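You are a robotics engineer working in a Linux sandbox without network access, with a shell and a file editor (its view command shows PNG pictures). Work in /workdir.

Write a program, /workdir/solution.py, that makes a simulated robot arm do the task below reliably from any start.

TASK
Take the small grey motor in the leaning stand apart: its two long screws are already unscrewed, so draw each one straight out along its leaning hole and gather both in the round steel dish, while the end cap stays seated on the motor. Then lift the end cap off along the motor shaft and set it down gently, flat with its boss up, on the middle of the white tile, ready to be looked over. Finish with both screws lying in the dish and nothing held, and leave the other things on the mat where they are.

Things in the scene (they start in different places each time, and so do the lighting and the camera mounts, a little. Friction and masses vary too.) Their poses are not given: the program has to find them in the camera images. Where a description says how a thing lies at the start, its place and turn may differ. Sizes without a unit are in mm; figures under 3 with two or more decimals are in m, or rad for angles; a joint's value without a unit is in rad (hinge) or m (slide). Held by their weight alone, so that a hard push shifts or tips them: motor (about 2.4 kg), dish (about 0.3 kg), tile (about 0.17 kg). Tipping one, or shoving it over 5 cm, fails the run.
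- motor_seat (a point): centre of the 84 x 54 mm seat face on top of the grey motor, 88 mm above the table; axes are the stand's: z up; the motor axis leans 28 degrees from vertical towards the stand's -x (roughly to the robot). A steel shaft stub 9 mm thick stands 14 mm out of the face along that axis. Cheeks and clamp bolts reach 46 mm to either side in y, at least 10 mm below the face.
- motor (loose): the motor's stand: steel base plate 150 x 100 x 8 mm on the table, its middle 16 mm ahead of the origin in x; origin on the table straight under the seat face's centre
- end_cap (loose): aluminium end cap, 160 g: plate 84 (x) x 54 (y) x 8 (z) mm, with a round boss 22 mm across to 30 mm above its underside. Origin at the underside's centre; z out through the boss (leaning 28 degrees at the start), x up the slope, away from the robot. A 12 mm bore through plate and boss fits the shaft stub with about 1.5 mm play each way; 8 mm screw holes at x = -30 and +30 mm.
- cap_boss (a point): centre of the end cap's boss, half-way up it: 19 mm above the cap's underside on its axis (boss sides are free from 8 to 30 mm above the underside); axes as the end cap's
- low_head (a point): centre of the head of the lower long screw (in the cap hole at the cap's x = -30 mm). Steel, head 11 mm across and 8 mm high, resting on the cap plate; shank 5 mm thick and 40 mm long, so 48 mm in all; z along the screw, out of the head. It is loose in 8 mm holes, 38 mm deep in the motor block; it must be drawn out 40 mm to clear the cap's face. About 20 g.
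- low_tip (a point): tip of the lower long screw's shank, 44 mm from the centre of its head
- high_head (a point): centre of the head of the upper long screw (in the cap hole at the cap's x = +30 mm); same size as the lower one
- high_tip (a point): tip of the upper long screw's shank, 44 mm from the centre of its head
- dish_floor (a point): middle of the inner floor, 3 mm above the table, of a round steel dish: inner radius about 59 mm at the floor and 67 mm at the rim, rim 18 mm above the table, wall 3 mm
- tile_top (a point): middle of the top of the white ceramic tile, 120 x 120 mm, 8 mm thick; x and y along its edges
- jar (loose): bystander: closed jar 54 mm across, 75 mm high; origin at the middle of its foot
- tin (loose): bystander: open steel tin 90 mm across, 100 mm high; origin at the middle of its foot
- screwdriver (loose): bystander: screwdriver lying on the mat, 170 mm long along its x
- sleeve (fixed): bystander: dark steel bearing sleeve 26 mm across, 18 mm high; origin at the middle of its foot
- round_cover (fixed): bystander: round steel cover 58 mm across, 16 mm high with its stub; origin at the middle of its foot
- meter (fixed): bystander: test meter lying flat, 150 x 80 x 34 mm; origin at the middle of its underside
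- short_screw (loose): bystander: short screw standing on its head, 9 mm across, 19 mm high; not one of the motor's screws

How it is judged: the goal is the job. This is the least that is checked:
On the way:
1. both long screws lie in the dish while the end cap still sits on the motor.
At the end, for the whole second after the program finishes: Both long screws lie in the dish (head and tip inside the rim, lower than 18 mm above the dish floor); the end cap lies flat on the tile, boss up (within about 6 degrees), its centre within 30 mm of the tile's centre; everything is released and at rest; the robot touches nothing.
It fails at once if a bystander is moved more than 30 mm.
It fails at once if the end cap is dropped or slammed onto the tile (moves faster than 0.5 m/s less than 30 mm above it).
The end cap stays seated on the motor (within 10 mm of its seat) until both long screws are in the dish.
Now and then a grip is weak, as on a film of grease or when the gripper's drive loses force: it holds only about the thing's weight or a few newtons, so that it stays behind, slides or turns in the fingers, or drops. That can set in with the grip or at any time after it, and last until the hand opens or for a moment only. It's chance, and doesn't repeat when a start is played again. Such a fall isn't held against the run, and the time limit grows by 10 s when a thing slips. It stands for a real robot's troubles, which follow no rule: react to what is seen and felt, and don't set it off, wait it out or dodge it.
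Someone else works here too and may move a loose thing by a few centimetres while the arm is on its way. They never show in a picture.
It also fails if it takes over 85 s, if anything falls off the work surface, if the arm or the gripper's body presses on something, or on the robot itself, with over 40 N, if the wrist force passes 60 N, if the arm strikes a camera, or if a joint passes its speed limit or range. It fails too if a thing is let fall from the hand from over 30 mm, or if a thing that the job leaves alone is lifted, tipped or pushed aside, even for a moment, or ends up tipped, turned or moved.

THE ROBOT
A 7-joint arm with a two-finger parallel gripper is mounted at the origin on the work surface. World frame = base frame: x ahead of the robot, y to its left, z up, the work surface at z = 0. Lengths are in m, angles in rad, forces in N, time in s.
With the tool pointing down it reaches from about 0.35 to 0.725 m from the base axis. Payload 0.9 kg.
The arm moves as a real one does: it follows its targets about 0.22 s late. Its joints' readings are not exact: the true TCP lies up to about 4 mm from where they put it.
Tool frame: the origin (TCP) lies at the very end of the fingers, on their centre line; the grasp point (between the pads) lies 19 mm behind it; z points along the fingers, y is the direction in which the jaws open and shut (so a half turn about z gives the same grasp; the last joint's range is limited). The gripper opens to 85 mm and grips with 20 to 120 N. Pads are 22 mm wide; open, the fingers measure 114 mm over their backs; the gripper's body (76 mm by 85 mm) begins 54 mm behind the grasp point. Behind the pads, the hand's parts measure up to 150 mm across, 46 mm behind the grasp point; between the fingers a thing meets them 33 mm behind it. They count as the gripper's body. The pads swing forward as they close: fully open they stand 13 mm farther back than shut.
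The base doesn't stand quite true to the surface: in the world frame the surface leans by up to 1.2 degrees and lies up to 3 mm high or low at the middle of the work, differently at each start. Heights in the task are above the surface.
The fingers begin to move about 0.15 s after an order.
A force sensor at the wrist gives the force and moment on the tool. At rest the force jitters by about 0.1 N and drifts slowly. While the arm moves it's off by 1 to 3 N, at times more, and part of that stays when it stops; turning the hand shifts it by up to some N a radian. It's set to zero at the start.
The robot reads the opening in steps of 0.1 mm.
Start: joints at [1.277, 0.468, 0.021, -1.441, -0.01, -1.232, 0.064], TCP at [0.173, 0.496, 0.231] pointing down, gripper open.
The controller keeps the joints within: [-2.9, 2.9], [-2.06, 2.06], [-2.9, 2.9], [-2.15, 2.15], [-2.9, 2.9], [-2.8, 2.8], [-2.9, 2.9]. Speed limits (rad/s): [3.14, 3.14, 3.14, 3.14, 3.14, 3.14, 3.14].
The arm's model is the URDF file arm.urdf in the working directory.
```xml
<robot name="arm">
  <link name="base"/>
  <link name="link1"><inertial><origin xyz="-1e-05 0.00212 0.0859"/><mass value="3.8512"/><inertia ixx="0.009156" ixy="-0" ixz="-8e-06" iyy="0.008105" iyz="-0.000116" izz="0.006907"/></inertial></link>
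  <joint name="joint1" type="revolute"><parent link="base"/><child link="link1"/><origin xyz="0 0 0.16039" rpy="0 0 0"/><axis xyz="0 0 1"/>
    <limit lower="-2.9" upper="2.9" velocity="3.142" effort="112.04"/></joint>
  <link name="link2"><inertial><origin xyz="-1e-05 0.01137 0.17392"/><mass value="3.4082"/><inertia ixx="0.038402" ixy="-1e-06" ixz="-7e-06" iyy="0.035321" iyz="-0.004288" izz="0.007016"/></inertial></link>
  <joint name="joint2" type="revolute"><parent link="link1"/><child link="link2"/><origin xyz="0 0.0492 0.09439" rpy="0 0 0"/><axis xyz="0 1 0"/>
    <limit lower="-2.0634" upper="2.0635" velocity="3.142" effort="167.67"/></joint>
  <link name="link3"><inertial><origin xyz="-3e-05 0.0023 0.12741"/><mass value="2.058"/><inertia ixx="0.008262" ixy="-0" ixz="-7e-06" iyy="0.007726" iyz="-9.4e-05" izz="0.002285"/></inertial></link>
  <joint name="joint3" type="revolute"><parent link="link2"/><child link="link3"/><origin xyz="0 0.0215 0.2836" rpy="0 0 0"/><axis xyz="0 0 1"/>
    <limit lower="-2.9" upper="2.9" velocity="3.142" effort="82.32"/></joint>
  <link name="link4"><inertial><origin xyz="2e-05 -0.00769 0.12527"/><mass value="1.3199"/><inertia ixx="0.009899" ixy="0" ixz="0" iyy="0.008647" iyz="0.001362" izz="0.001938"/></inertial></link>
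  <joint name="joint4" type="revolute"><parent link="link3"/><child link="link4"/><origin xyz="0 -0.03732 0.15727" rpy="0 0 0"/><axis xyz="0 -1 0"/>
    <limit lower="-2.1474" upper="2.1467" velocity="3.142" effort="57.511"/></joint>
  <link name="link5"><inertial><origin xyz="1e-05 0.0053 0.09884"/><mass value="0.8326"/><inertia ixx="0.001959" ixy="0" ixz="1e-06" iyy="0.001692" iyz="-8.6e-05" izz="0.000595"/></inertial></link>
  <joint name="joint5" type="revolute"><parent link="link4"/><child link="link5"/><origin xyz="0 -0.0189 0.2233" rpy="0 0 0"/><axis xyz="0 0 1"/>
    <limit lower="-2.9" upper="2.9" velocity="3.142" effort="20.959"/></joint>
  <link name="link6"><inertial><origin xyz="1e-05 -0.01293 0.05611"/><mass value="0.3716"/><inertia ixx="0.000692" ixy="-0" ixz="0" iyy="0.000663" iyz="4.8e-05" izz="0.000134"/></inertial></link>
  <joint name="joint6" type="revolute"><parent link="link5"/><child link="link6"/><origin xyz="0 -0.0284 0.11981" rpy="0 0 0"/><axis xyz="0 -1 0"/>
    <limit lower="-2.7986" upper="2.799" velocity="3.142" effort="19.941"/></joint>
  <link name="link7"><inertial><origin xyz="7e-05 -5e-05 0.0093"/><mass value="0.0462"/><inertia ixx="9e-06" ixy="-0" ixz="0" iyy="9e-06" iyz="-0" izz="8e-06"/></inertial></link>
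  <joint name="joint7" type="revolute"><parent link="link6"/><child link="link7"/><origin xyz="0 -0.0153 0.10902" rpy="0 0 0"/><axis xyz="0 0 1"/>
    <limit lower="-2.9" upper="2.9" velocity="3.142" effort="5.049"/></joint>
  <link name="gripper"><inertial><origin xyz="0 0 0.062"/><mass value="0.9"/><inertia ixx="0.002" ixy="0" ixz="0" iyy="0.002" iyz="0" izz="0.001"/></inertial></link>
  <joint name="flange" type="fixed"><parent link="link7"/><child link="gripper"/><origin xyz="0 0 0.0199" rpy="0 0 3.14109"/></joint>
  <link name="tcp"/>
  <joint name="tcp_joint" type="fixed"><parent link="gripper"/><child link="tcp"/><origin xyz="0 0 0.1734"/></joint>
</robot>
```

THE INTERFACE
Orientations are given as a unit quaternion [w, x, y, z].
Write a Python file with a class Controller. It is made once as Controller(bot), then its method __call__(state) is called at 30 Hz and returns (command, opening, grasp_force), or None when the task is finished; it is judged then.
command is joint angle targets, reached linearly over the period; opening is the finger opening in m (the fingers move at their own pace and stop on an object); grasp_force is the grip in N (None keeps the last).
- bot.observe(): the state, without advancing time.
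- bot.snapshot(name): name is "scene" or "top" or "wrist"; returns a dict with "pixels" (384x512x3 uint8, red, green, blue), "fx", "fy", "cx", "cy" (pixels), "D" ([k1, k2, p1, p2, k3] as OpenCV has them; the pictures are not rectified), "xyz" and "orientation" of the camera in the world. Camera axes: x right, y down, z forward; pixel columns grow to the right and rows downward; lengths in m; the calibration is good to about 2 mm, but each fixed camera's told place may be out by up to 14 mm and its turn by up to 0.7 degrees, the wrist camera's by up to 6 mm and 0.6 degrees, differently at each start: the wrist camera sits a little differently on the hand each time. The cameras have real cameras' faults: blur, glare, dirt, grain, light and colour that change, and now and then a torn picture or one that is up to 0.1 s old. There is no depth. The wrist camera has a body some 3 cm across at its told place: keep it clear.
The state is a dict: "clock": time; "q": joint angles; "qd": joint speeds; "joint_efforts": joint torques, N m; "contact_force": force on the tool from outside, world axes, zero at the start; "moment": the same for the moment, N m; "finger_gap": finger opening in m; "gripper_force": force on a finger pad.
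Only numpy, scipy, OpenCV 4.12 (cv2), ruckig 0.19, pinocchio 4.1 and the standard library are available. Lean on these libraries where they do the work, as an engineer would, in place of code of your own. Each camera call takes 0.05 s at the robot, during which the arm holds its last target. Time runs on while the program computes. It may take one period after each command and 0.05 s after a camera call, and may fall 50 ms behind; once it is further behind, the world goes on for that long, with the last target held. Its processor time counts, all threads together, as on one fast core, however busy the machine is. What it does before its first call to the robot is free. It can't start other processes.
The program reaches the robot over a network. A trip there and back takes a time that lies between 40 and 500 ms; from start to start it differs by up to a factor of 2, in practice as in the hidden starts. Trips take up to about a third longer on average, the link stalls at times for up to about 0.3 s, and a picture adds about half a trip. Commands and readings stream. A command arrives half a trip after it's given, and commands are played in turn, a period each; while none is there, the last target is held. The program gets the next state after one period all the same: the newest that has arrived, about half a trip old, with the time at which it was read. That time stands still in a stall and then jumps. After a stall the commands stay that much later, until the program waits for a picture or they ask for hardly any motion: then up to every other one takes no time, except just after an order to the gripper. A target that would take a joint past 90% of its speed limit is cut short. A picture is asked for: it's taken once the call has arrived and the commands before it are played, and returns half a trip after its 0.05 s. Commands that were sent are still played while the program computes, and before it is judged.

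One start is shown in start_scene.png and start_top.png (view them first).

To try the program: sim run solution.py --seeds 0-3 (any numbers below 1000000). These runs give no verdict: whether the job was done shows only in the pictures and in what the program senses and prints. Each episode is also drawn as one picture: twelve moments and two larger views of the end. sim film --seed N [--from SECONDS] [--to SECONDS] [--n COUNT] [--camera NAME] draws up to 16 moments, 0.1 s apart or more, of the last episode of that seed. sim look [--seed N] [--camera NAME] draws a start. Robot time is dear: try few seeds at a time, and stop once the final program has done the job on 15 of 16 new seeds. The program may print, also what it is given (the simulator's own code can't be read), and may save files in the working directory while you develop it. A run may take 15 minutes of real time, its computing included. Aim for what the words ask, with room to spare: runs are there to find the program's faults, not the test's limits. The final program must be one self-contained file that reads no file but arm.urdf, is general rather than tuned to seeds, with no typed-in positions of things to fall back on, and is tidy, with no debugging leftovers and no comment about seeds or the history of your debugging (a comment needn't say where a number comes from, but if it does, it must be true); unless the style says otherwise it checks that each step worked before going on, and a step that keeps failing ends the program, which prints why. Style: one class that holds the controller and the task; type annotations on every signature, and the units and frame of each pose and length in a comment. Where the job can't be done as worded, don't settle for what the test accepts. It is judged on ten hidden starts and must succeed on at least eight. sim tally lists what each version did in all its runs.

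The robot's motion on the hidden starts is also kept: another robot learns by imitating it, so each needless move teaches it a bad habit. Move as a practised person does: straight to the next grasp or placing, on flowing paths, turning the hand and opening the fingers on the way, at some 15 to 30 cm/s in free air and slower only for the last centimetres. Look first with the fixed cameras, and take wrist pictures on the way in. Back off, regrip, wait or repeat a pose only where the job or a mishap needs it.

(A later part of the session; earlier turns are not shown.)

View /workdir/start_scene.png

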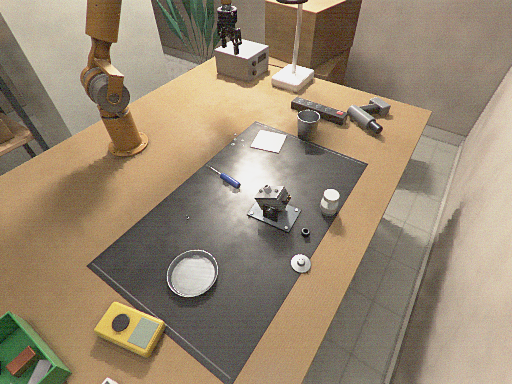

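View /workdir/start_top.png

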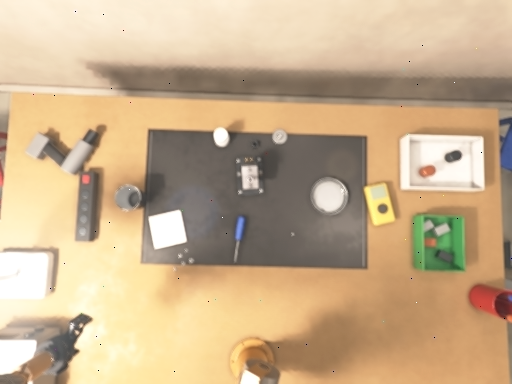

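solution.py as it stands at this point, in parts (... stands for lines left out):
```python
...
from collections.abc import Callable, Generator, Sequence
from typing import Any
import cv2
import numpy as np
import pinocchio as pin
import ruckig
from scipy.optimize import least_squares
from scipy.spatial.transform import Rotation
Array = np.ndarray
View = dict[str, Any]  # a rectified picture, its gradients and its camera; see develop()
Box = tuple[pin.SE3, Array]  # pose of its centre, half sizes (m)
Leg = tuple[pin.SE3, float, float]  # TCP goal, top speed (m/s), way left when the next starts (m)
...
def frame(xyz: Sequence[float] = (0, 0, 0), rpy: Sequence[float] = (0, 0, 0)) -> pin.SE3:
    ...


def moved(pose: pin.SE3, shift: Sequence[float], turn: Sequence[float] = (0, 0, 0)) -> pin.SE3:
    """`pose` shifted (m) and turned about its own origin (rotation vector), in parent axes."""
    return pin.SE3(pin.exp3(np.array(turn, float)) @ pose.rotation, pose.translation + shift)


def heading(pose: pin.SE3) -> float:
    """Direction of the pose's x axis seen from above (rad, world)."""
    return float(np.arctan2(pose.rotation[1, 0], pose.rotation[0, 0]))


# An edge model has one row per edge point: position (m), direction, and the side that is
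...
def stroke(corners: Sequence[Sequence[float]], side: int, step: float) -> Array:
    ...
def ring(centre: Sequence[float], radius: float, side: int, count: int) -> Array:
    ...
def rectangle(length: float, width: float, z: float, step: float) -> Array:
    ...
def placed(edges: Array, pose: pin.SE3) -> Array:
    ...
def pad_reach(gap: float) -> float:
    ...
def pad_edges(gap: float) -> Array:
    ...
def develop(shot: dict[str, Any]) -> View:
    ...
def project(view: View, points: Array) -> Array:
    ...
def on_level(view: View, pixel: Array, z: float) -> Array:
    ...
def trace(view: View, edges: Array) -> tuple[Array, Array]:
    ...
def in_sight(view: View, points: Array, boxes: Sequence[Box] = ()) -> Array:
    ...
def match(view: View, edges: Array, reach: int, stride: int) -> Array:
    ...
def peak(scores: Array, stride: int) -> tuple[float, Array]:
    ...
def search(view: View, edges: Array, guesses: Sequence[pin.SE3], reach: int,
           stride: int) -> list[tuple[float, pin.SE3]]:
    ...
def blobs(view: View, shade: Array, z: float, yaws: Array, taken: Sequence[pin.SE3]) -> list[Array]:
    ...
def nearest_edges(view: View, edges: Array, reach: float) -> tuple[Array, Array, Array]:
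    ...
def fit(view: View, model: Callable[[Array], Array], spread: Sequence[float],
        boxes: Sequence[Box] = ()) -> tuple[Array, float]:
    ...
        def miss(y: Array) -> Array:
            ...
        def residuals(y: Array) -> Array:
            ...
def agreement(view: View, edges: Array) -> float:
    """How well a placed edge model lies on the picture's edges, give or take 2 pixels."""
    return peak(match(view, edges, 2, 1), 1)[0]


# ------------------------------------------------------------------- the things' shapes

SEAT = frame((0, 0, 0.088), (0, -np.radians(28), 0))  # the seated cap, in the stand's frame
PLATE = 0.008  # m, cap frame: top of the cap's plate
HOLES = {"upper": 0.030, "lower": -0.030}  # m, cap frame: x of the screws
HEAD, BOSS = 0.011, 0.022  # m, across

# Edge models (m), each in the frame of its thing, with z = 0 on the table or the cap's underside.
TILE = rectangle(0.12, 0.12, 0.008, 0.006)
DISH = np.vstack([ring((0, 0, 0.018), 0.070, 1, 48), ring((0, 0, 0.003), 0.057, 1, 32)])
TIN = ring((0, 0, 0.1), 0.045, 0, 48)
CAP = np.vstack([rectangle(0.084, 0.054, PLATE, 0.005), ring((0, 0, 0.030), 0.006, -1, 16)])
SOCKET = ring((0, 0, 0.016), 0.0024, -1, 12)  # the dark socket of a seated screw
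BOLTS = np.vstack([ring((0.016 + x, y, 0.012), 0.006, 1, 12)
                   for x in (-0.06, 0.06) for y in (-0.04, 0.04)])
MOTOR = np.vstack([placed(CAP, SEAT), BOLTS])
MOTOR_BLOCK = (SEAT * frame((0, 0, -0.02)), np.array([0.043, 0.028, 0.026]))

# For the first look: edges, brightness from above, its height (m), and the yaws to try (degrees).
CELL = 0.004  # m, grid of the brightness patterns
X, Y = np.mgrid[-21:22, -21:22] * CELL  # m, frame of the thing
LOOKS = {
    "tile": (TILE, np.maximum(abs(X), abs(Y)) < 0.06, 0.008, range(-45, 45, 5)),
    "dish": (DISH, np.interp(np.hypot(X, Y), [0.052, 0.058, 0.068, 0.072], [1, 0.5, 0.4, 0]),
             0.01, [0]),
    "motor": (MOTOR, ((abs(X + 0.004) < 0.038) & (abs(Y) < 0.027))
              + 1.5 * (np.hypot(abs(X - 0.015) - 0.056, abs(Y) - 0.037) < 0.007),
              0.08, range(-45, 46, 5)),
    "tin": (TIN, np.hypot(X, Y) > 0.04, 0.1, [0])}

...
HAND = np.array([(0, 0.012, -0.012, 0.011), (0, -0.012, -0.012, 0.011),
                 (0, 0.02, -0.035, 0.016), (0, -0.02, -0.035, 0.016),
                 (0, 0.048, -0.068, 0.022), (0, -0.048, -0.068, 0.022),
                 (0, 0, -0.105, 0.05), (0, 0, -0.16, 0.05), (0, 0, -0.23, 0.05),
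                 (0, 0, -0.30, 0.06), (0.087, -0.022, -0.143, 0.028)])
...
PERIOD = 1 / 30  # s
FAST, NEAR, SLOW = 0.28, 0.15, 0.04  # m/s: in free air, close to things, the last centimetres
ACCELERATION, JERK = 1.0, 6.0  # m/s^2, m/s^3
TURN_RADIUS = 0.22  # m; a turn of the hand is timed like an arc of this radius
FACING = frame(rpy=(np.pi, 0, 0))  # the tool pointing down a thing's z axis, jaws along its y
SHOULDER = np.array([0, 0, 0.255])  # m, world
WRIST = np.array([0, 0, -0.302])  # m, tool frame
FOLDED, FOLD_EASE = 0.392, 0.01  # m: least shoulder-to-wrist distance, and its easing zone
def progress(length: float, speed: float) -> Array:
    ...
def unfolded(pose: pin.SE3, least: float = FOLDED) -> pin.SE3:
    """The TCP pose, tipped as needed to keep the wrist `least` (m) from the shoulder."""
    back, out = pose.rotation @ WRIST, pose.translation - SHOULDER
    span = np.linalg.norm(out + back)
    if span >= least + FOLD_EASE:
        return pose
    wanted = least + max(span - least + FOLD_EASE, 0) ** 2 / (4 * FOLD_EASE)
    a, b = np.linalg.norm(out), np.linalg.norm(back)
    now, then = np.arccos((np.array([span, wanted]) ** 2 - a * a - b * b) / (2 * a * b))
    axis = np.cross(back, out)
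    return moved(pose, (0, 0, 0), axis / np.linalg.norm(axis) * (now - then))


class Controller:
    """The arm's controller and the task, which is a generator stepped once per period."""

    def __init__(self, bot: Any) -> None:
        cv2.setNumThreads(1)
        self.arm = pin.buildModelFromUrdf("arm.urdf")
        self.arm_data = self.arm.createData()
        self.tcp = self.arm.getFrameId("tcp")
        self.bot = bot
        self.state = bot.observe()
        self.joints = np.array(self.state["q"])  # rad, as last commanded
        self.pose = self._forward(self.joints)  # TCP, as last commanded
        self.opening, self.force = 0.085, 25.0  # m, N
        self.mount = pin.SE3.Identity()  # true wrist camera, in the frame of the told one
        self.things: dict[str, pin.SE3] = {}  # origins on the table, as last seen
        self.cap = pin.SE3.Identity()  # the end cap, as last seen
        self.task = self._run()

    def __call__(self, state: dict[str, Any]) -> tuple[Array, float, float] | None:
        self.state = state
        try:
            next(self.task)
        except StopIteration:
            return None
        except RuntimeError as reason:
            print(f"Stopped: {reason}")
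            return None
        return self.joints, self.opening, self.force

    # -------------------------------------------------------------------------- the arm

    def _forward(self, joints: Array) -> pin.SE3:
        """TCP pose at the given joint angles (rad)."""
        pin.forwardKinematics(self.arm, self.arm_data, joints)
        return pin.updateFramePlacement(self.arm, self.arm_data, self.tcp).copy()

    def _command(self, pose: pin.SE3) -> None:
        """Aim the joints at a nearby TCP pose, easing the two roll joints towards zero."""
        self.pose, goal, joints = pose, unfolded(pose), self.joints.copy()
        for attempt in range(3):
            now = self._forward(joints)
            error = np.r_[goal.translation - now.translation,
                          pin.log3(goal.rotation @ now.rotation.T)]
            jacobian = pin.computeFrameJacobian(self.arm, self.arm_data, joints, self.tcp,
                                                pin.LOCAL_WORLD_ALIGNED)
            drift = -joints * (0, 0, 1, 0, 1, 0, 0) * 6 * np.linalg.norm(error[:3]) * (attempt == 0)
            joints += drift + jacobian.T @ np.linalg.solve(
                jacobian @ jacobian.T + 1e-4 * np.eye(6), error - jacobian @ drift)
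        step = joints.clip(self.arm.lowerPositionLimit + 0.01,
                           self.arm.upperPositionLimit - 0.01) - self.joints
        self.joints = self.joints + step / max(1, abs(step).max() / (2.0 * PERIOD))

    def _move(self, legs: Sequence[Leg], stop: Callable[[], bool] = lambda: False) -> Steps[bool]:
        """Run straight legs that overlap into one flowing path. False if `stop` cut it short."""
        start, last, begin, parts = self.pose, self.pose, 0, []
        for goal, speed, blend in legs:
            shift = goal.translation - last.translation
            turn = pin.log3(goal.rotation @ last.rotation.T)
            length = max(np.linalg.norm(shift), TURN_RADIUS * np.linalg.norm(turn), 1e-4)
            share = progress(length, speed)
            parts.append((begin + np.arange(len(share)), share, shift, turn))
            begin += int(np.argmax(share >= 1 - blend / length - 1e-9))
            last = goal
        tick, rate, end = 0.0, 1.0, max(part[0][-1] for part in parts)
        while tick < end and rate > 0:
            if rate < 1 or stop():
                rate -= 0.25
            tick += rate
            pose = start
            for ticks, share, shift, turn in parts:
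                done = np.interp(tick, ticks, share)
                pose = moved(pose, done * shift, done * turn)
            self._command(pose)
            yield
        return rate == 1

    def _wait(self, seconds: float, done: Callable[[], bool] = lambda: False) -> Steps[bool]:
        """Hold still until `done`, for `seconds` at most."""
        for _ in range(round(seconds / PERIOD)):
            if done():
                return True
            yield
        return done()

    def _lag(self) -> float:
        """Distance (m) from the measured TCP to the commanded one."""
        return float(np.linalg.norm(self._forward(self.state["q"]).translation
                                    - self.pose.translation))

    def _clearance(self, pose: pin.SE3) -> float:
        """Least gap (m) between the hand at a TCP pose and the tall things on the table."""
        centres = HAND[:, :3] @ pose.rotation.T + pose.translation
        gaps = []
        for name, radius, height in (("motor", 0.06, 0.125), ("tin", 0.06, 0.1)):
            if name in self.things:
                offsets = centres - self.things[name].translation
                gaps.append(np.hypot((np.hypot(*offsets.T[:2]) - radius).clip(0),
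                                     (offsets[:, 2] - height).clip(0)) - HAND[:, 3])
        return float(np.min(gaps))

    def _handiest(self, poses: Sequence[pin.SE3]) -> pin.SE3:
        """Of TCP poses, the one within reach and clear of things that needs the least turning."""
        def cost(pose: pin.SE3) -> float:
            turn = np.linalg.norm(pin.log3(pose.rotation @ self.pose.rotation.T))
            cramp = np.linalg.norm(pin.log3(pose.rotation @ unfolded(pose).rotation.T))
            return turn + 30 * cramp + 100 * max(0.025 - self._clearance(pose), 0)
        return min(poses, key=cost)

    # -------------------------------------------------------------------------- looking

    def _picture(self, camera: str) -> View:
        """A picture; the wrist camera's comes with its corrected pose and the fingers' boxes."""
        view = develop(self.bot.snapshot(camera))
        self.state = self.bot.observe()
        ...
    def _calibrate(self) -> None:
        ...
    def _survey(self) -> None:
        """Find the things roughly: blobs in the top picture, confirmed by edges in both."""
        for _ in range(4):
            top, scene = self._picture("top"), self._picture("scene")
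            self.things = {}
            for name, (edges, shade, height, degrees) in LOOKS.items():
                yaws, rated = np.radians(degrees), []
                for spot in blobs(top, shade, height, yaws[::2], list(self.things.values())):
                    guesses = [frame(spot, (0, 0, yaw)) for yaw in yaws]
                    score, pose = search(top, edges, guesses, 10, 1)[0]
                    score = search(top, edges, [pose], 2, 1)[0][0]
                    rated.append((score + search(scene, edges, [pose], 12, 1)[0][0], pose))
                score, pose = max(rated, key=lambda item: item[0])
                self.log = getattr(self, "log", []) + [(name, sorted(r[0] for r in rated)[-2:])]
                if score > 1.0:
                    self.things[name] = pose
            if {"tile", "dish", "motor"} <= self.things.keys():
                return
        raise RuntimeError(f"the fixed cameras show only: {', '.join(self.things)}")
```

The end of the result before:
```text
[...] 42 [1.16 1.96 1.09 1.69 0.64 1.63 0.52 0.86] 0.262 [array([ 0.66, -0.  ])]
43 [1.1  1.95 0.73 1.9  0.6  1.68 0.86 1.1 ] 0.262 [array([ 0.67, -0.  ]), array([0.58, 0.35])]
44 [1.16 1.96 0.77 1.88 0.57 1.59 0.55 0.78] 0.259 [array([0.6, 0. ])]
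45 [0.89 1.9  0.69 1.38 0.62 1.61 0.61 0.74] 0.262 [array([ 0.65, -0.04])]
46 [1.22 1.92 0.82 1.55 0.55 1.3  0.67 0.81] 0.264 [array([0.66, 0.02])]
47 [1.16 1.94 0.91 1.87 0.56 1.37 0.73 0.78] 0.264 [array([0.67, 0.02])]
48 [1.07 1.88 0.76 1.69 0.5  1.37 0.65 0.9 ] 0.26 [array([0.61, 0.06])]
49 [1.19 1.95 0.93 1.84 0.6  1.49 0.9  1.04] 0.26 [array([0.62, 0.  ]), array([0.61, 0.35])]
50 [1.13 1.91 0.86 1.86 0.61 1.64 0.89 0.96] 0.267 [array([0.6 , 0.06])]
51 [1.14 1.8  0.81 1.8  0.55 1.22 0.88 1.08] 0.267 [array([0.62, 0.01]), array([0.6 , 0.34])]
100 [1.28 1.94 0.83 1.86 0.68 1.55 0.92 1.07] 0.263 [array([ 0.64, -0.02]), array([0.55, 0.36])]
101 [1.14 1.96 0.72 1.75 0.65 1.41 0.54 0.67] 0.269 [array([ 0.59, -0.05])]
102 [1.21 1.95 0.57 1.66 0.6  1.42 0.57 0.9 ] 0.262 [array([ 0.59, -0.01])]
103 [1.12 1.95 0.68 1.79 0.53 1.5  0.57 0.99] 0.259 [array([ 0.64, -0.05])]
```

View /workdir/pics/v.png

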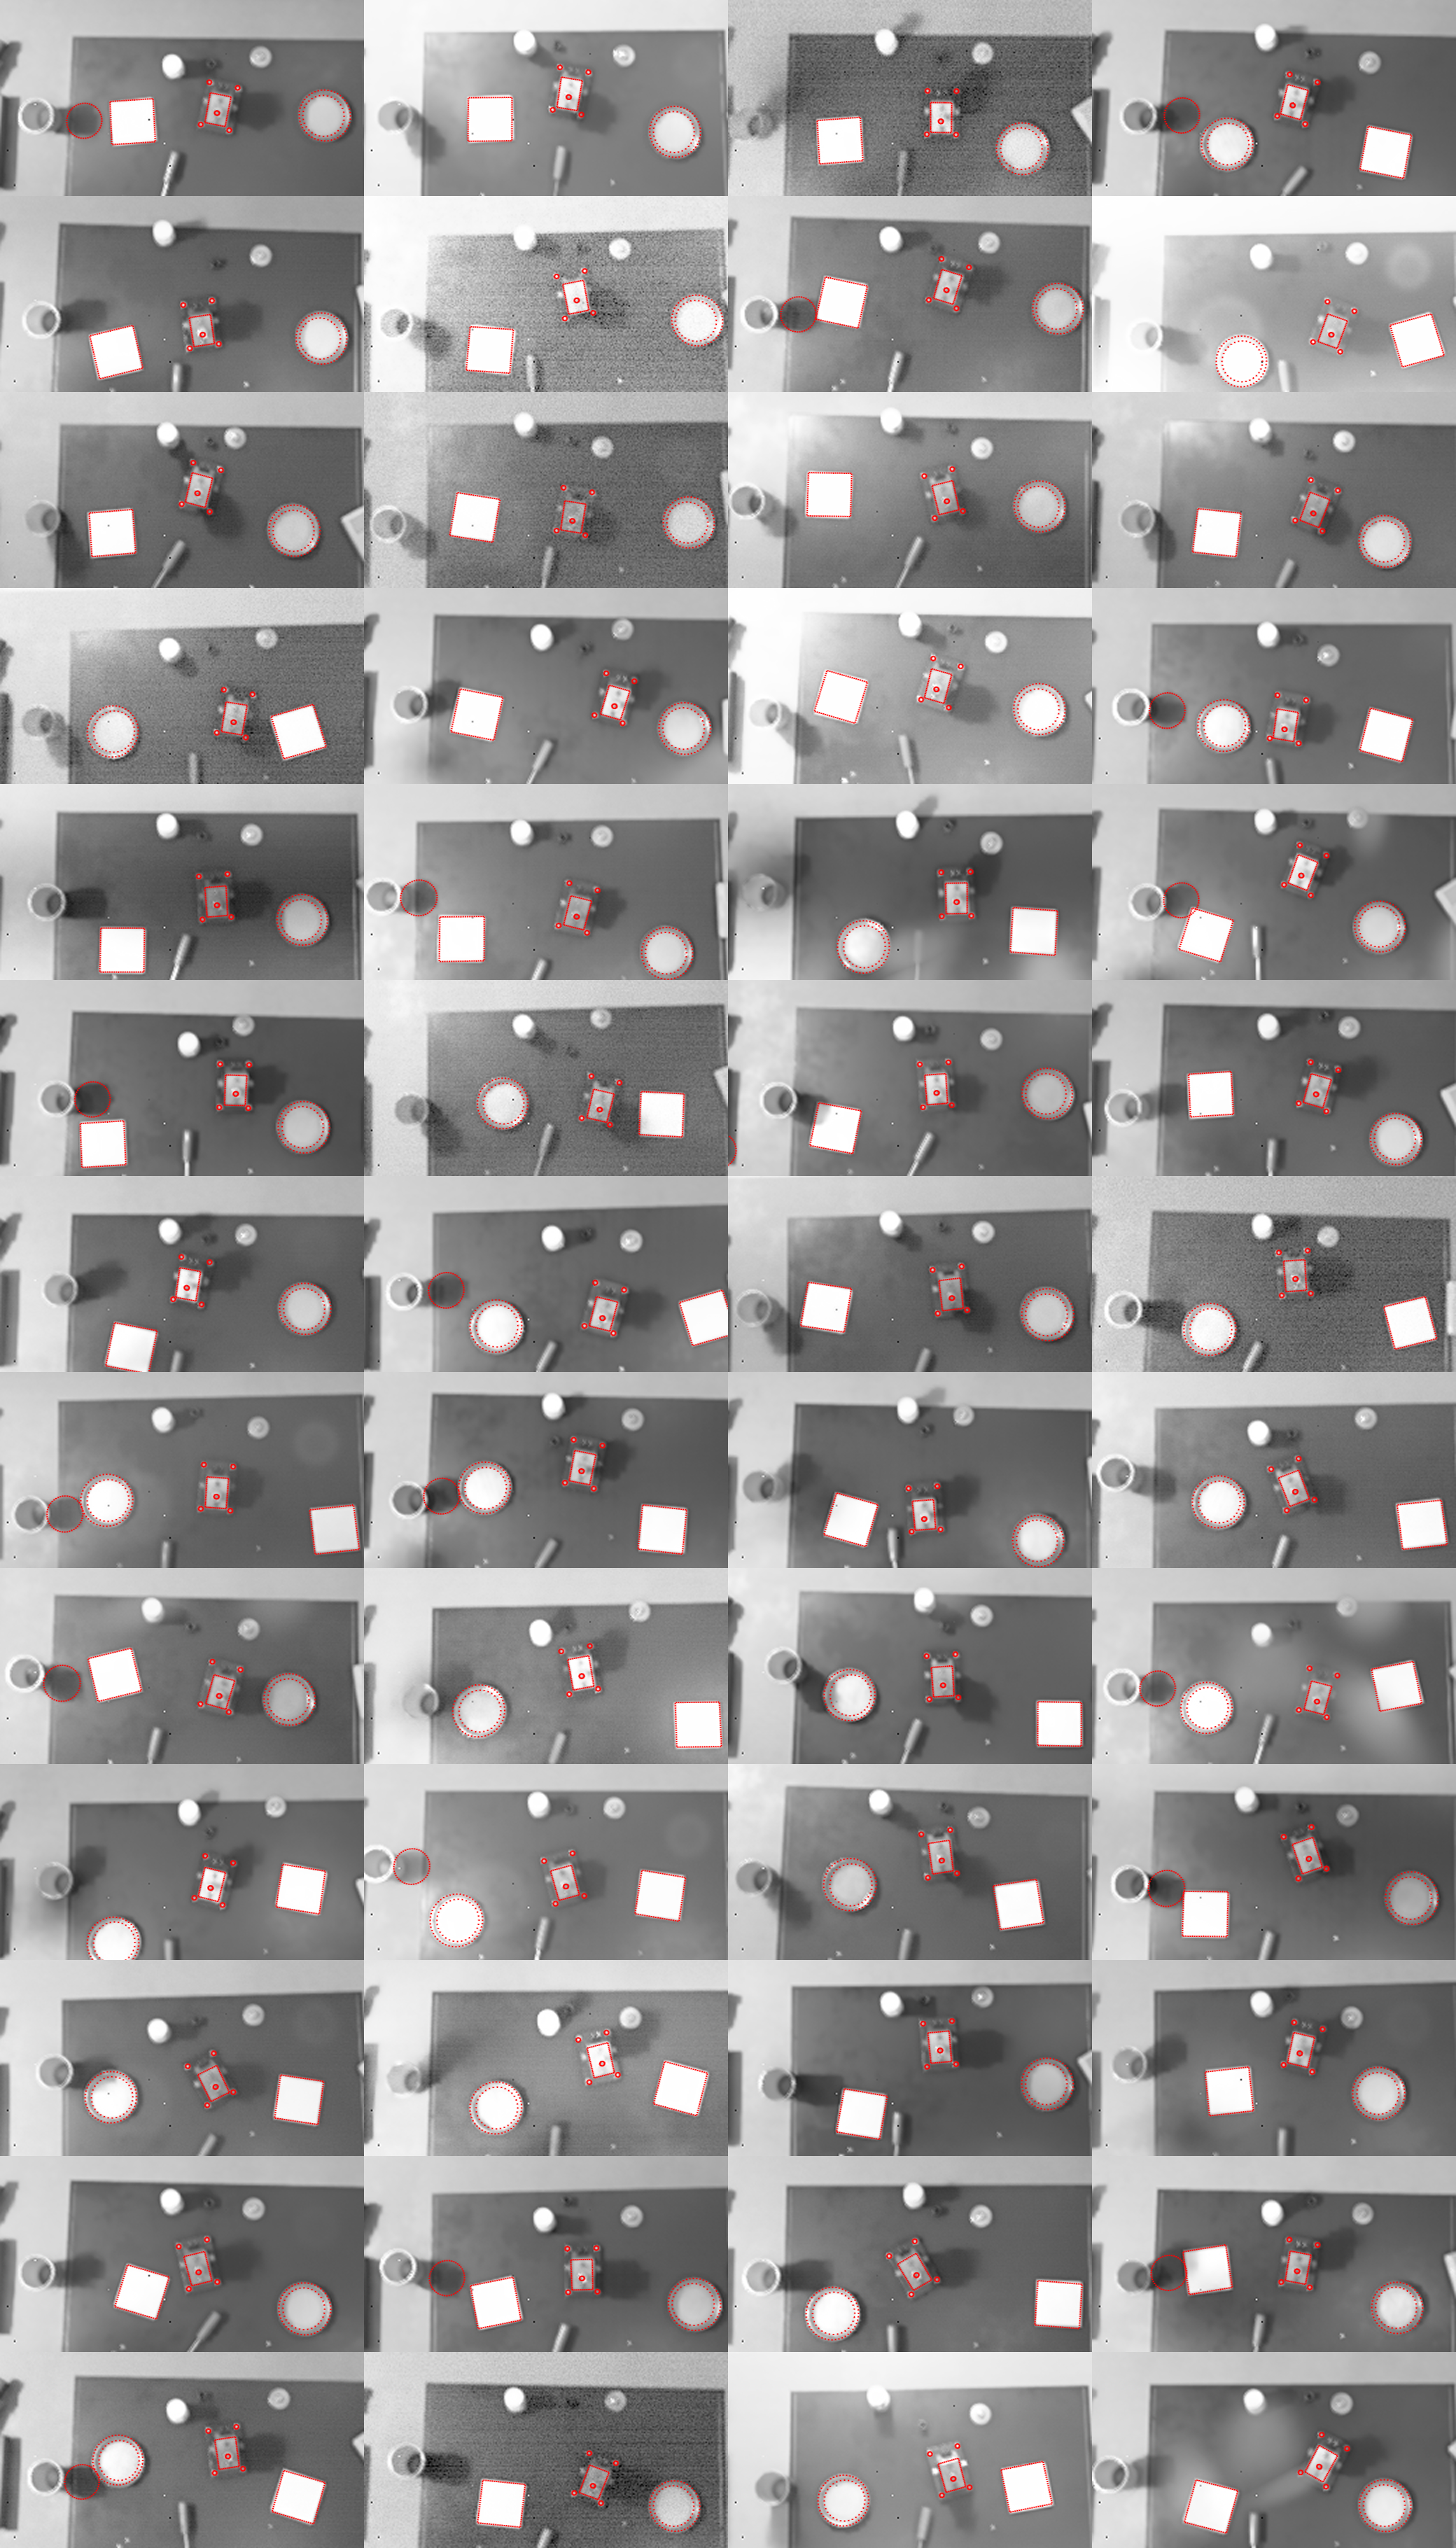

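```bash
cd /workdir; python - <<'E'
s=open('solution.py').read()
s=s.replace('TIN = ring((0, 0, 0.1), 0.045, 0, 48)\n','')
s=s.replace(''',
    "tin": (TIN, np.hypot(X, Y) > 0.04, 0.1, [0])}''','}')
s=s.replace('0.008, range(-45, 45, 5))','0.008, range(-45, 45, 9))')
s=s.replace('''                self.log = getattr(self, "log", []) + [(name, sorted(r[0] for r in rated)[-2:])]\n''','')
i=s.index('    def _clearance');j=s.index('    # -------------------------------------------------------------------------- looking')
s=s[:i]+'''    def _clearance(self, pose: pin.SE3) -> float:
        """Least gap (m) between the motor and the hand at a TCP pose."""
        centres = HAND[:, :3] @ pose.rotation.T + pose.translation
        stand = self.things["motor"]
        beyond = abs((centres - stand.translation) @ stand.rotation - (0.01, 0, 0)) - MOTOR_SIZE
        return float(np.min(np.linalg.norm(beyond.clip(0), axis=1) - HAND[:, 3]))

    def _handiest(self, poses: Sequence[pin.SE3]) -> pin.SE3:
        """Of TCP poses, one within reach and clear of the motor, facing away from the base."""
        def cost(pose: pin.SE3) -> float:
            outward = pose.translation[:2] / np.linalg.norm(pose.translation[:2])
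            askew = np.arccos(np.clip(outward @ (np.cos(heading(pose)), np.sin(heading(pose))), -1, 1))
            cramp = angle(pose, unfolded(pose, FOLDED + FOLD_EASE))
            return (askew + 0.5 * angle(pose, self.pose) + 30 * cramp
                    + 100 * max(0.025 - self._clearance(pose), 0))
        return min(poses, key=cost)

'''+s[j:]
s=s.replace('''def heading(''','''def angle(a: pin.SE3, b: pin.SE3) -> float:
    """Turn (rad) between two poses."""
    return float(np.linalg.norm(pin.log3(a.rotation @ b.rotation.T)))


def heading(''')
s=s.replace('''
# For the first look''','''MOTOR_SIZE = np.array([0.06, 0.046, 0.122])  # m, stand frame: half length, half width, height

# For the first look''')
s+='''
    def _look(self) -> Steps[View]:
        """A wrist picture, once the arm has caught up with its commands."""
        yield from self._wait(0.27)
        return self._picture("wrist")

    def _find_motor(self, view: View) -> bool:
        """Update the stand's and the seated cap's poses from a wrist picture."""
        stand = self.things["motor"]
        guesses = [moved(stand, (x, y, 0), (0, 0, yaw)) for x in (-0.035, 0, 0.035)
                   for y in (-0.035, 0, 0.035) for yaw in (-0.12, 0, 0.12)]
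        rough = search(view, placed(CAP, SEAT), guesses, 32, 2)[0][1]
        guesses = [moved(rough, (0, 0, z), (0, 0, yaw)) for z in (-0.005, 0, 0.005)
                   for yaw in np.arange(-0.09, 0.1, 0.03)]
        rough = search(view, MOTOR, guesses, 6, 2)[0][1]

        def poses(x: Array) -> tuple[pin.SE3, pin.SE3]:
            seat = moved(rough * SEAT, x[:3], x[3:6])
            return seat * SEAT.inverse(), seat * frame((x[6], x[7], 0), (0, 0, x[8]))

        def model(x: Array) -> Array:
            stand, cap = poses(x)
            return np.vstack([placed(BOLTS, stand), placed(CAP, cap)])

        x, quality = fit(view, model, [0.01, 0.01, 0.005, 0.01, 0.01, 0.05, 0.0007, 0.0007, 0.01],
                         [(rough * MOTOR_BLOCK[0], MOTOR_BLOCK[1])])
        self.q_ = quality
        if quality > 0.5:
            self.things["motor"], self.cap = poses(x)
        return quality > 0.5

    def _find_flat(self, view: View, name: str) -> bool:
        """Update the pose of the dish or the tile from a wrist picture."""
        edges, last = LOOKS[name][0], self.things[name]
        yaws = np.arange(-0.24, 0.25, 0.06) if name == "tile" else [0]
        rough = search(view, edges, [moved(last, (0, 0, 0), (0, 0, a)) for a in yaws], 100, 2)[0][1]
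        guesses = [moved(rough, (0, 0, z), (0, 0, a / 3)) for z in (-0.006, 0, 0.006) for a in yaws]
        rough = search(view, edges, guesses, 10, 2)[0][1]
        x, quality = fit(view, lambda x: placed(edges, moved(rough, x[:3], x[3:])),
                         [0.01, 0.01, 0.008, 0.008, 0.008, 0.05 if name == "tile" else 0.001])
        self.q_ = quality
        if quality > 0.45:
            self.things[name] = moved(rough, x[:3], x[3:])
        return quality > 0.45

    # ------------------------------------------------------------------------- the task

    def _visit(self, name: str, viewpoint: Callable[[], pin.SE3], way_out: Sequence[Leg]) -> Steps[View]:
        """Go to the TCP pose `viewpoint` before a thing and find the thing in a wrist picture."""
        for attempt in range(4):
            yield from self._move([*way_out, (viewpoint(), FAST, 0)])
            way_out = []
            view = yield from self._look()
            if self._find_motor(view) if name == "motor" else self._find_flat(view, name):
                return view
        raise RuntimeError(f"the wrist camera doesn't show the {name}")

    def _over_motor(self) -> pin.SE3:
        return self.things["motor"] * SEAT * frame((-0.02, 0, 0.105)) * FACING

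    def _reach_in(self, grasp: pin.SE3) -> Steps[None]:
        yield from self._move([(grasp * frame((0, 0, -0.03)), NEAR, 0.015), (grasp, SLOW, 0)])

    def _close(self, force: float) -> Steps[None]:
        self.opening, self.force = 0.0, force
        yield from self._wait(1.5, lambda: self.state["gripper_force"] > 0.6 * force)

    def _release(self, opening: float) -> Steps[None]:
        gap = self.state["finger_gap"]
        self.opening = opening
        yield from self._wait(1.5, lambda: self.state["finger_gap"] > gap + 0.003)

    def _grasp_on_cap(self, x: float, y: float, z: float) -> pin.SE3:
        along = self.cap * frame((x, y, z)) * FACING
        hand = unfolded(along * frame((0, 0, -0.07)), FOLDED + FOLD_EASE)
        lift = 0.011 * np.sin(angle(hand, along))
        return pin.SE3(hand.rotation, self.cap * np.array([x, y, z + lift]))

    def _lay_pose(self, held: pin.SE3, side: float) -> pin.SE3:
        dish = self.things["dish"]
        return self._handiest([
            frame(dish.translation, (0, 0, yaw)) * frame((0.016, side, 0.008), (0, -np.radians(50), 0))
            * frame((0, 0, 0.044)) * held.inverse() for yaw in np.radians(range(-120, 121, 4))])

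    def _lay(self, lay: pin.SE3) -> Steps[None]:
        yield from self._move([(moved(lay, (0, 0, 0.02)), NEAR, 0.012), (lay, SLOW, 0)])

    def _lower(self, goal: pin.SE3) -> Steps[None]:
        yield from self._move([(moved(goal, (0, 0, 0.02)), NEAR, 0.012), (goal, SLOW, 0)])

    def _run(self) -> Steps[None]:
        self._survey()
        self._calibrate()
        way_out: list[Leg] = []
        for (name, x), side in zip(HOLES.items(), (0.015, -0.015)):
            self.opening = 0.026
            view = yield from self._visit("motor", self._over_motor, way_out)
            cap = self.cap
            offset, quality = fit(view, lambda p: placed(SOCKET, cap * frame((x + p[0], p[1], 0))), [0.002] * 2)
            print(name, offset * 1e3, quality)
            grasp = self._grasp_on_cap(x + offset[0], offset[1], PLATE + 0.002)
            held = grasp.actInv(cap * frame((x + offset[0], offset[1], PLATE + 0.004)))
            yield from self._reach_in(grasp)
            yield from self._close(25)
            axis = cap.rotation[:, 2]
            draw = 0.085 - 0.5 * x
            lay = self._lay_pose(held, side)
            def over_dish() -> pin.SE3:
                lay = self._lay_pose(held, side)
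                return moved(lay, (0, 0, 0.095) - 0.02 * lay.rotation[:, 2] * (1, 1, 0), 0.35 * lay.rotation[:, 1] * -1)
            yield from self._visit("dish", over_dish, [(moved(grasp, 0.012 * axis), SLOW, 0.006), (moved(grasp, draw * axis), NEAR, draw - 0.047)])
            lay = self._lay_pose(held, side)
            yield from self._lay(lay)
            yield from self._release(0.026)
            self._picture("wrist")
            way_out = [(moved(lay, (0, 0, 0.1)), FAST, 0.07)]
        self.opening = 0.04
        yield from self._visit("motor", self._over_motor, way_out)
        grasp = self._grasp_on_cap(0, 0, PLATE + 0.003)
        held = grasp.actInv(self.cap)
        yield from self._reach_in(grasp)
        yield from self._close(40)
        axis, yaw = self.cap.rotation[:, 2], heading(self.cap)
        def rest() -> pin.SE3:
            return frame(self.things["tile"] * np.array([0, 0, 0.008]), (0, 0, yaw)) * held.inverse()
        yield from self._visit("tile", lambda: rest() * frame((-0.035, 0, -0.09)), [(moved(grasp, 0.012 * axis), SLOW, 0.006), (moved(grasp, 0.065 * axis), NEAR, 0.04)])
        yield from self._lower(moved(rest(), (0, 0, 0.003)))
        yield from self._release(0.045)
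        yield from self._move([(moved(self.pose, (0, 0, 0.07)), NEAR, 0)])
'''
open('solution.py','w').write(s)
E
cat > dev/t_kin.py <<'E'
# offline: joint behaviour over random layouts, perception stubbed
import sys;sys.path[:0]=['.','dev']
import solution as S
from solution import *
np.set_printoptions(precision=2,suppress=True,linewidth=200)
S.fit=lambda v,m,s,b=():(np.zeros(len(s)),1.)
S.print=lambda *a:None
class Bot:
    q=np.array([1.277,.468,.021,-1.441,-.01,-1.232,.064])
    def observe(s):return dict(q=s.q,finger_gap=.011,gripper_force=50,clock=0,contact_force=np.zeros(3))
class C(Controller):
    def _survey(s):s.things=dict(L)
    def _calibrate(s):pass
    def _picture(s,n):return {}
    def _find_motor(s,v):s.cap=s.things['motor']*SEAT;return True
    def _find_flat(s,v,n):return True
    def _release(s,o):yield from s._wait(.3)
rng=np.random.default_rng(0)
for k in range(40):
    sg=rng.choice([-1,1]);u=rng.uniform
    L=dict(motor=frame((u(.53,.68),u(-.07,.07),0),(0,0,u(-.48,.48))),dish=frame((u(.46,.64),sg*u(.19,.34),0)),tile=frame((u(.47,.65),-sg*u(.2,.34),0)))
    b=Bot();c=C(b);Q=[];err=[];tip=[]
    while (o:=c(b.observe())) is not None:
        b.q=o[0].copy();Q.append(b.q);T=c._forward(b.q);err.append(np.linalg.norm(T.translation-c.pose.translation));tip.append(angle(T,c.pose))
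    Q=np.array(Q);V=np.diff(Q,axis=0)*30
    print(L['motor'].translation[:2],'%5.2f'%heading(L['motor']),L['dish'].translation[:2],'T %.1f'%(len(Q)/30),'vmax',abs(V).max(0),'amax %.1f'%(abs(np.diff(V,axis=0)).max()*30),'q3,5,7',abs(Q[:,[2,4,6]]).max(0),'q4 %.3f'%Q[:,3].min(),'err %.2f tip %.1f'%(max(err)*1e3,np.degrees(max(tip))))
E
OMP_NUM_THREADS=1 python dev/t_kin.py
```

```text
[ 0.57 -0.06] -0.46 [0.61 0.33] T 25.2 vmax [1.39 0.57 0.88 0.95 0.51 1.59 0.84] amax 9.2 q3,5,7 [0.62 0.26 0.77] q4 -2.072 err 0.00 tip 0.0
[0.61 0.06]  0.30 [0.46 0.32] T 24.8 vmax [2.   1.16 1.79 0.61 1.11 1.03 2.  ] amax 39.9 q3,5,7 [0.97 0.44 1.56] q4 -2.133 err 33.05 tip 3.9
[0.66 0.01] -0.19 [0.54 0.19] T 23.4 vmax [2.   1.2  1.69 0.55 0.59 1.11 1.57] amax 16.4 q3,5,7 [0.96 0.33 1.52] q4 -1.966 err 1.99 tip 0.3
[0.63 0.02] -0.11 [ 0.64 -0.34] T 25.2 vmax [0.75 0.51 0.32 0.75 0.24 1.54 0.47] amax 8.8 q3,5,7 [0.31 0.11 0.66] q4 -1.968 err 0.00 tip 0.0
[ 0.59 -0.05]  0.21 [0.55 0.24] T 24.6 vmax [2.   1.16 1.77 0.8  1.15 1.26 2.  ] amax 58.2 q3,5,7 [0.92 0.42 1.23] q4 -2.137 err 44.18 tip 5.3
[ 0.67 -0.02]  0.07 [0.52 0.28] T 25.1 vmax [2.   1.17 1.72 0.63 0.87 1.17 1.92] amax 21.9 q3,5,7 [0.95 0.39 1.39] q4 -2.029 err 8.71 tip 0.7
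[0.56 0.02] -0.40 [ 0.61 -0.31] T 24.9 vmax [1.21 0.57 0.82 0.63 0.53 1.58 0.78] amax 9.0 q3,5,7 [0.7  0.27 1.03] q4 -2.029 err 0.00 tip 0.0
[ 0.54 -0.02] -0.34 [0.54 0.31] T 24.2 vmax [1.58 1.07 1.17 0.7  0.88 1.47 1.15] amax 8.5 q3,5,7 [0.81 0.27 0.97] q4 -2.098 err 0.00 tip 2.9
[ 0.56 -0.06]  0.08 [0.51 0.29] T 25.3 vmax [2.   1.19 1.43 0.71 1.06 1.17 2.  ] amax 10.8 q3,5,7 [0.93 0.34 1.33] q4 -2.137 err 6.16 tip 7.2
[ 0.58 -0.06]  0.12 [ 0.63 -0.26] T 23.4 vmax [1.01 0.64 0.97 1.02 0.46 1.63 0.81] amax 8.9 q3,5,7 [0.43 0.35 0.56] q4 -2.103 err 0.00 tip 0.7
[0.62 0.07]  0.43 [ 0.54 -0.3 ] T 24.9 vmax [1.64 1.23 2.   0.75 1.43 1.57 1.44] amax 31.2 q3,5,7 [1.07 0.64 1.38] q4 -2.137 err 80.42 tip 7.1
[ 0.65 -0.01]  0.23 [ 0.59 -0.33] T 24.8 vmax [0.87 0.56 0.55 0.66 0.36 1.63 0.69] amax 8.9 q3,5,7 [0.34 0.29 0.52] q4 -2.017 err 0.00 tip 0.0
[ 0.68 -0.07]  0.35 [0.64 0.33] T 26.6 vmax [1.18 0.53 0.84 0.62 0.46 1.54 0.69] amax 8.8 q3,5,7 [0.6  0.38 0.89] q4 -1.993 err 0.00 tip 0.0
[0.66 0.05] -0.02 [0.5  0.31] T 24.4 vmax [1.86 1.19 1.49 0.75 0.65 1.19 1.25] amax 7.1 q3,5,7 [0.95 0.32 1.4 ] q4 -1.989 err 0.00 tip 0.0
[0.6  0.06] -0.44 [ 0.59 -0.28] T 25.0 vmax [1.4  0.59 1.01 0.56 0.73 1.62 0.87] amax 9.2 q3,5,7 [0.74 0.32 1.06] q4 -2.075 err 0.00 tip 0.1
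[0.53 0.04]  0.01 [0.63 0.2 ] T 22.8 vmax [1.05 0.65 0.71 1.11 0.47 1.61 0.78] amax 9.1 q3,5,7 [0.39 0.14 0.42] q4 -2.098 err 0.00 tip 4.2
[0.59 0.07]  0.06 [0.51 0.23] T 22.6 vmax [2.   1.47 1.78 0.92 0.95 1.01 2.  ] amax 41.1 q3,5,7 [0.97 0.42 1.6 ] q4 -2.078 err 17.55 tip 3.2
[ 0.55 -0.03]  0.08 [ 0.56 -0.31] T 24.0 vmax [1.66 0.76 1.7  0.85 1.53 1.59 1.11] amax 15.5 q3,5,7 [0.83 0.41 0.87] q4 -2.137 err 80.38 tip 6.4
[0.65 0.02]  0.44 [ 0.53 -0.27] T 24.6 vmax [1.63 1.19 2.   0.66 1.19 1.41 1.74] amax 31.1 q3,5,7 [1.12 0.93 2.  ] q4 -2.137 err 57.36 tip 5.1
[ 0.55 -0.01]  0.39 [ 0.47 -0.31] T 24.5 vmax [1.49 1.14 1.75 0.8  1.28 1.04 1.91] amax 10.5 q3,5,7 [1.05 1.19 2.41] q4 -2.137 err 11.96 tip 2.0
[ 0.58 -0.06]  0.15 [ 0.51 -0.3 ] T 23.7 vmax [2.   1.22 1.85 0.98 1.17 1.22 1.68] amax 30.1 q3,5,7 [1.21 0.84 1.86] q4 -2.137 err 74.65 tip 6.6
[ 0.66 -0.06] -0.11 [ 0.54 -0.26] T 24.1 vmax [2.   1.08 1.81 0.88 1.11 1.24 2.  ] amax 45.6 q3,5,7 [1.17 0.57 1.55] q4 -2.137 err 70.80 tip 6.3
[0.57 0.05]  0.37 [ 0.55 -0.24] T 23.8 vmax [1.92 1.22 2.   1.34 1.54 1.39 1.65] amax 24.6 q3,5,7 [1.13 0.8  1.75] q4 -2.137 err 105.30 tip 9.3
[0.56 0.05]  0.30 [ 0.58 -0.33] T 25.1 vmax [1.02 0.69 0.53 1.28 0.52 1.64 0.88] amax 8.9 q3,5,7 [0.32 0.35 0.55] q4 -2.137 err 21.84 tip 0.8
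[ 0.57 -0.05]  0.16 [0.59 0.22] T 24.2 vmax [2.   0.87 1.62 0.8  1.68 1.43 2.  ] amax 22.1 q3,5,7 [0.8  0.49 0.71] q4 -2.137 err 83.50 tip 7.3
[0.61 0.01] -0.29 [0.55 0.27] T 23.9 vmax [1.24 1.14 1.02 0.58 0.81 1.33 0.84] amax 7.9 q3,5,7 [0.88 0.23 1.12] q4 -1.972 err 0.00 tip 0.0
[0.53 0.04]  0.46 [ 0.57 -0.24] T 23.6 vmax [2.   1.62 2.   0.79 2.   1.72 1.92] amax 41.0 q3,5,7 [1.15 0.8  1.61] q4 -2.137 err 109.98 tip 9.6
[0.56 0.01]  0.10 [0.63 0.2 ] T 23.3 vmax [0.92 0.63 0.39 0.82 0.38 1.62 0.71] amax 9.0 q3,5,7 [0.27 0.19 0.52] q4 -2.129 err 0.00 tip 1.6
[ 0.59 -0.06]  0.22 [ 0.48 -0.25] T 23.5 vmax [1.74 0.96 1.18 0.92 1.29 0.82 2.  ] amax 51.2 q3,5,7 [0.93 1.04 2.35] q4 -2.118 err 16.93 tip 2.2
[0.67 0.04]  0.40 [ 0.48 -0.2 ] T 24.4 vmax [1.57 0.85 0.92 0.71 1.21 0.5  2.  ] amax 11.3 q3,5,7 [0.81 1.06 2.37] q4 -2.082 err 2.68 tip 0.2
[ 0.6  -0.05]  0.17 [0.52 0.3 ] T 25.3 vmax [2.   1.16 1.7  0.69 1.09 1.21 2.  ] amax 40.7 q3,5,7 [0.94 0.36 1.32] q4 -2.137 err 21.64 tip 4.0
[ 0.65 -0.06]  0.08 [0.5  0.31] T 26.1 vmax [2.   1.18 1.69 0.72 0.97 1.17 1.93] amax 29.8 q3,5,7 [0.96 0.39 1.39] q4 -2.091 err 10.66 tip 2.2
[0.67 0.04] -0.02 [0.61 0.28] T 23.9 vmax [0.76 0.59 0.35 0.63 0.26 1.59 0.61] amax 9.1 q3,5,7 [0.24 0.09 0.44] q4 -2.033 err 0.00 tip 0.0
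[0.54 0.05] -0.11 [ 0.52 -0.34] T 25.2 vmax [2.   0.91 1.76 1.17 2.   1.53 1.78] amax 16.6 q3,5,7 [0.98 0.59 1.07] q4 -2.137 err 115.43 tip 9.0
[ 0.66 -0.06]  0.20 [ 0.6  -0.31] T 24.2 vmax [0.88 0.58 0.74 0.69 0.45 1.64 0.66] amax 8.9 q3,5,7 [0.42 0.31 0.59] q4 -2.014 err 0.00 tip 0.0
[ 0.56 -0.02] -0.08 [ 0.56 -0.21] T 22.8 vmax [2.   1.1  1.85 0.68 1.39 1.29 1.86] amax 53.1 q3,5,7 [1.13 0.52 1.42] q4 -2.137 err 105.49 tip 9.0
[ 0.66 -0.05]  0.20 [ 0.61 -0.34] T 24.4 vmax [0.88 0.55 0.64 0.72 0.43 1.6  0.71] amax 8.8 q3,5,7 [0.37 0.3  0.57] q4 -1.968 err 0.00 tip 0.0
[0.68 0.07]  0.00 [0.6  0.33] T 24.2 vmax [0.74 0.57 0.39 0.55 0.32 1.58 0.61] amax 9.0 q3,5,7 [0.23 0.1  0.48] q4 -1.988 err 0.00 tip 0.0
[0.57 0.04]  0.07 [ 0.48 -0.25] T 24.1 vmax [2.   0.97 1.28 0.66 1.14 0.73 2.  ] amax 53.5 q3,5,7 [0.97 0.99 2.23] q4 -2.137 err 34.23 tip 5.8
[ 0.59 -0.01]  0.08 [0.48 0.33] T 25.3 vmax [2.   1.18 1.54 0.9  0.85 1.13 1.68] amax 18.7 q3,5,7 [0.95 0.3  1.35] q4 -2.130 err 3.36 tip 5.1
```

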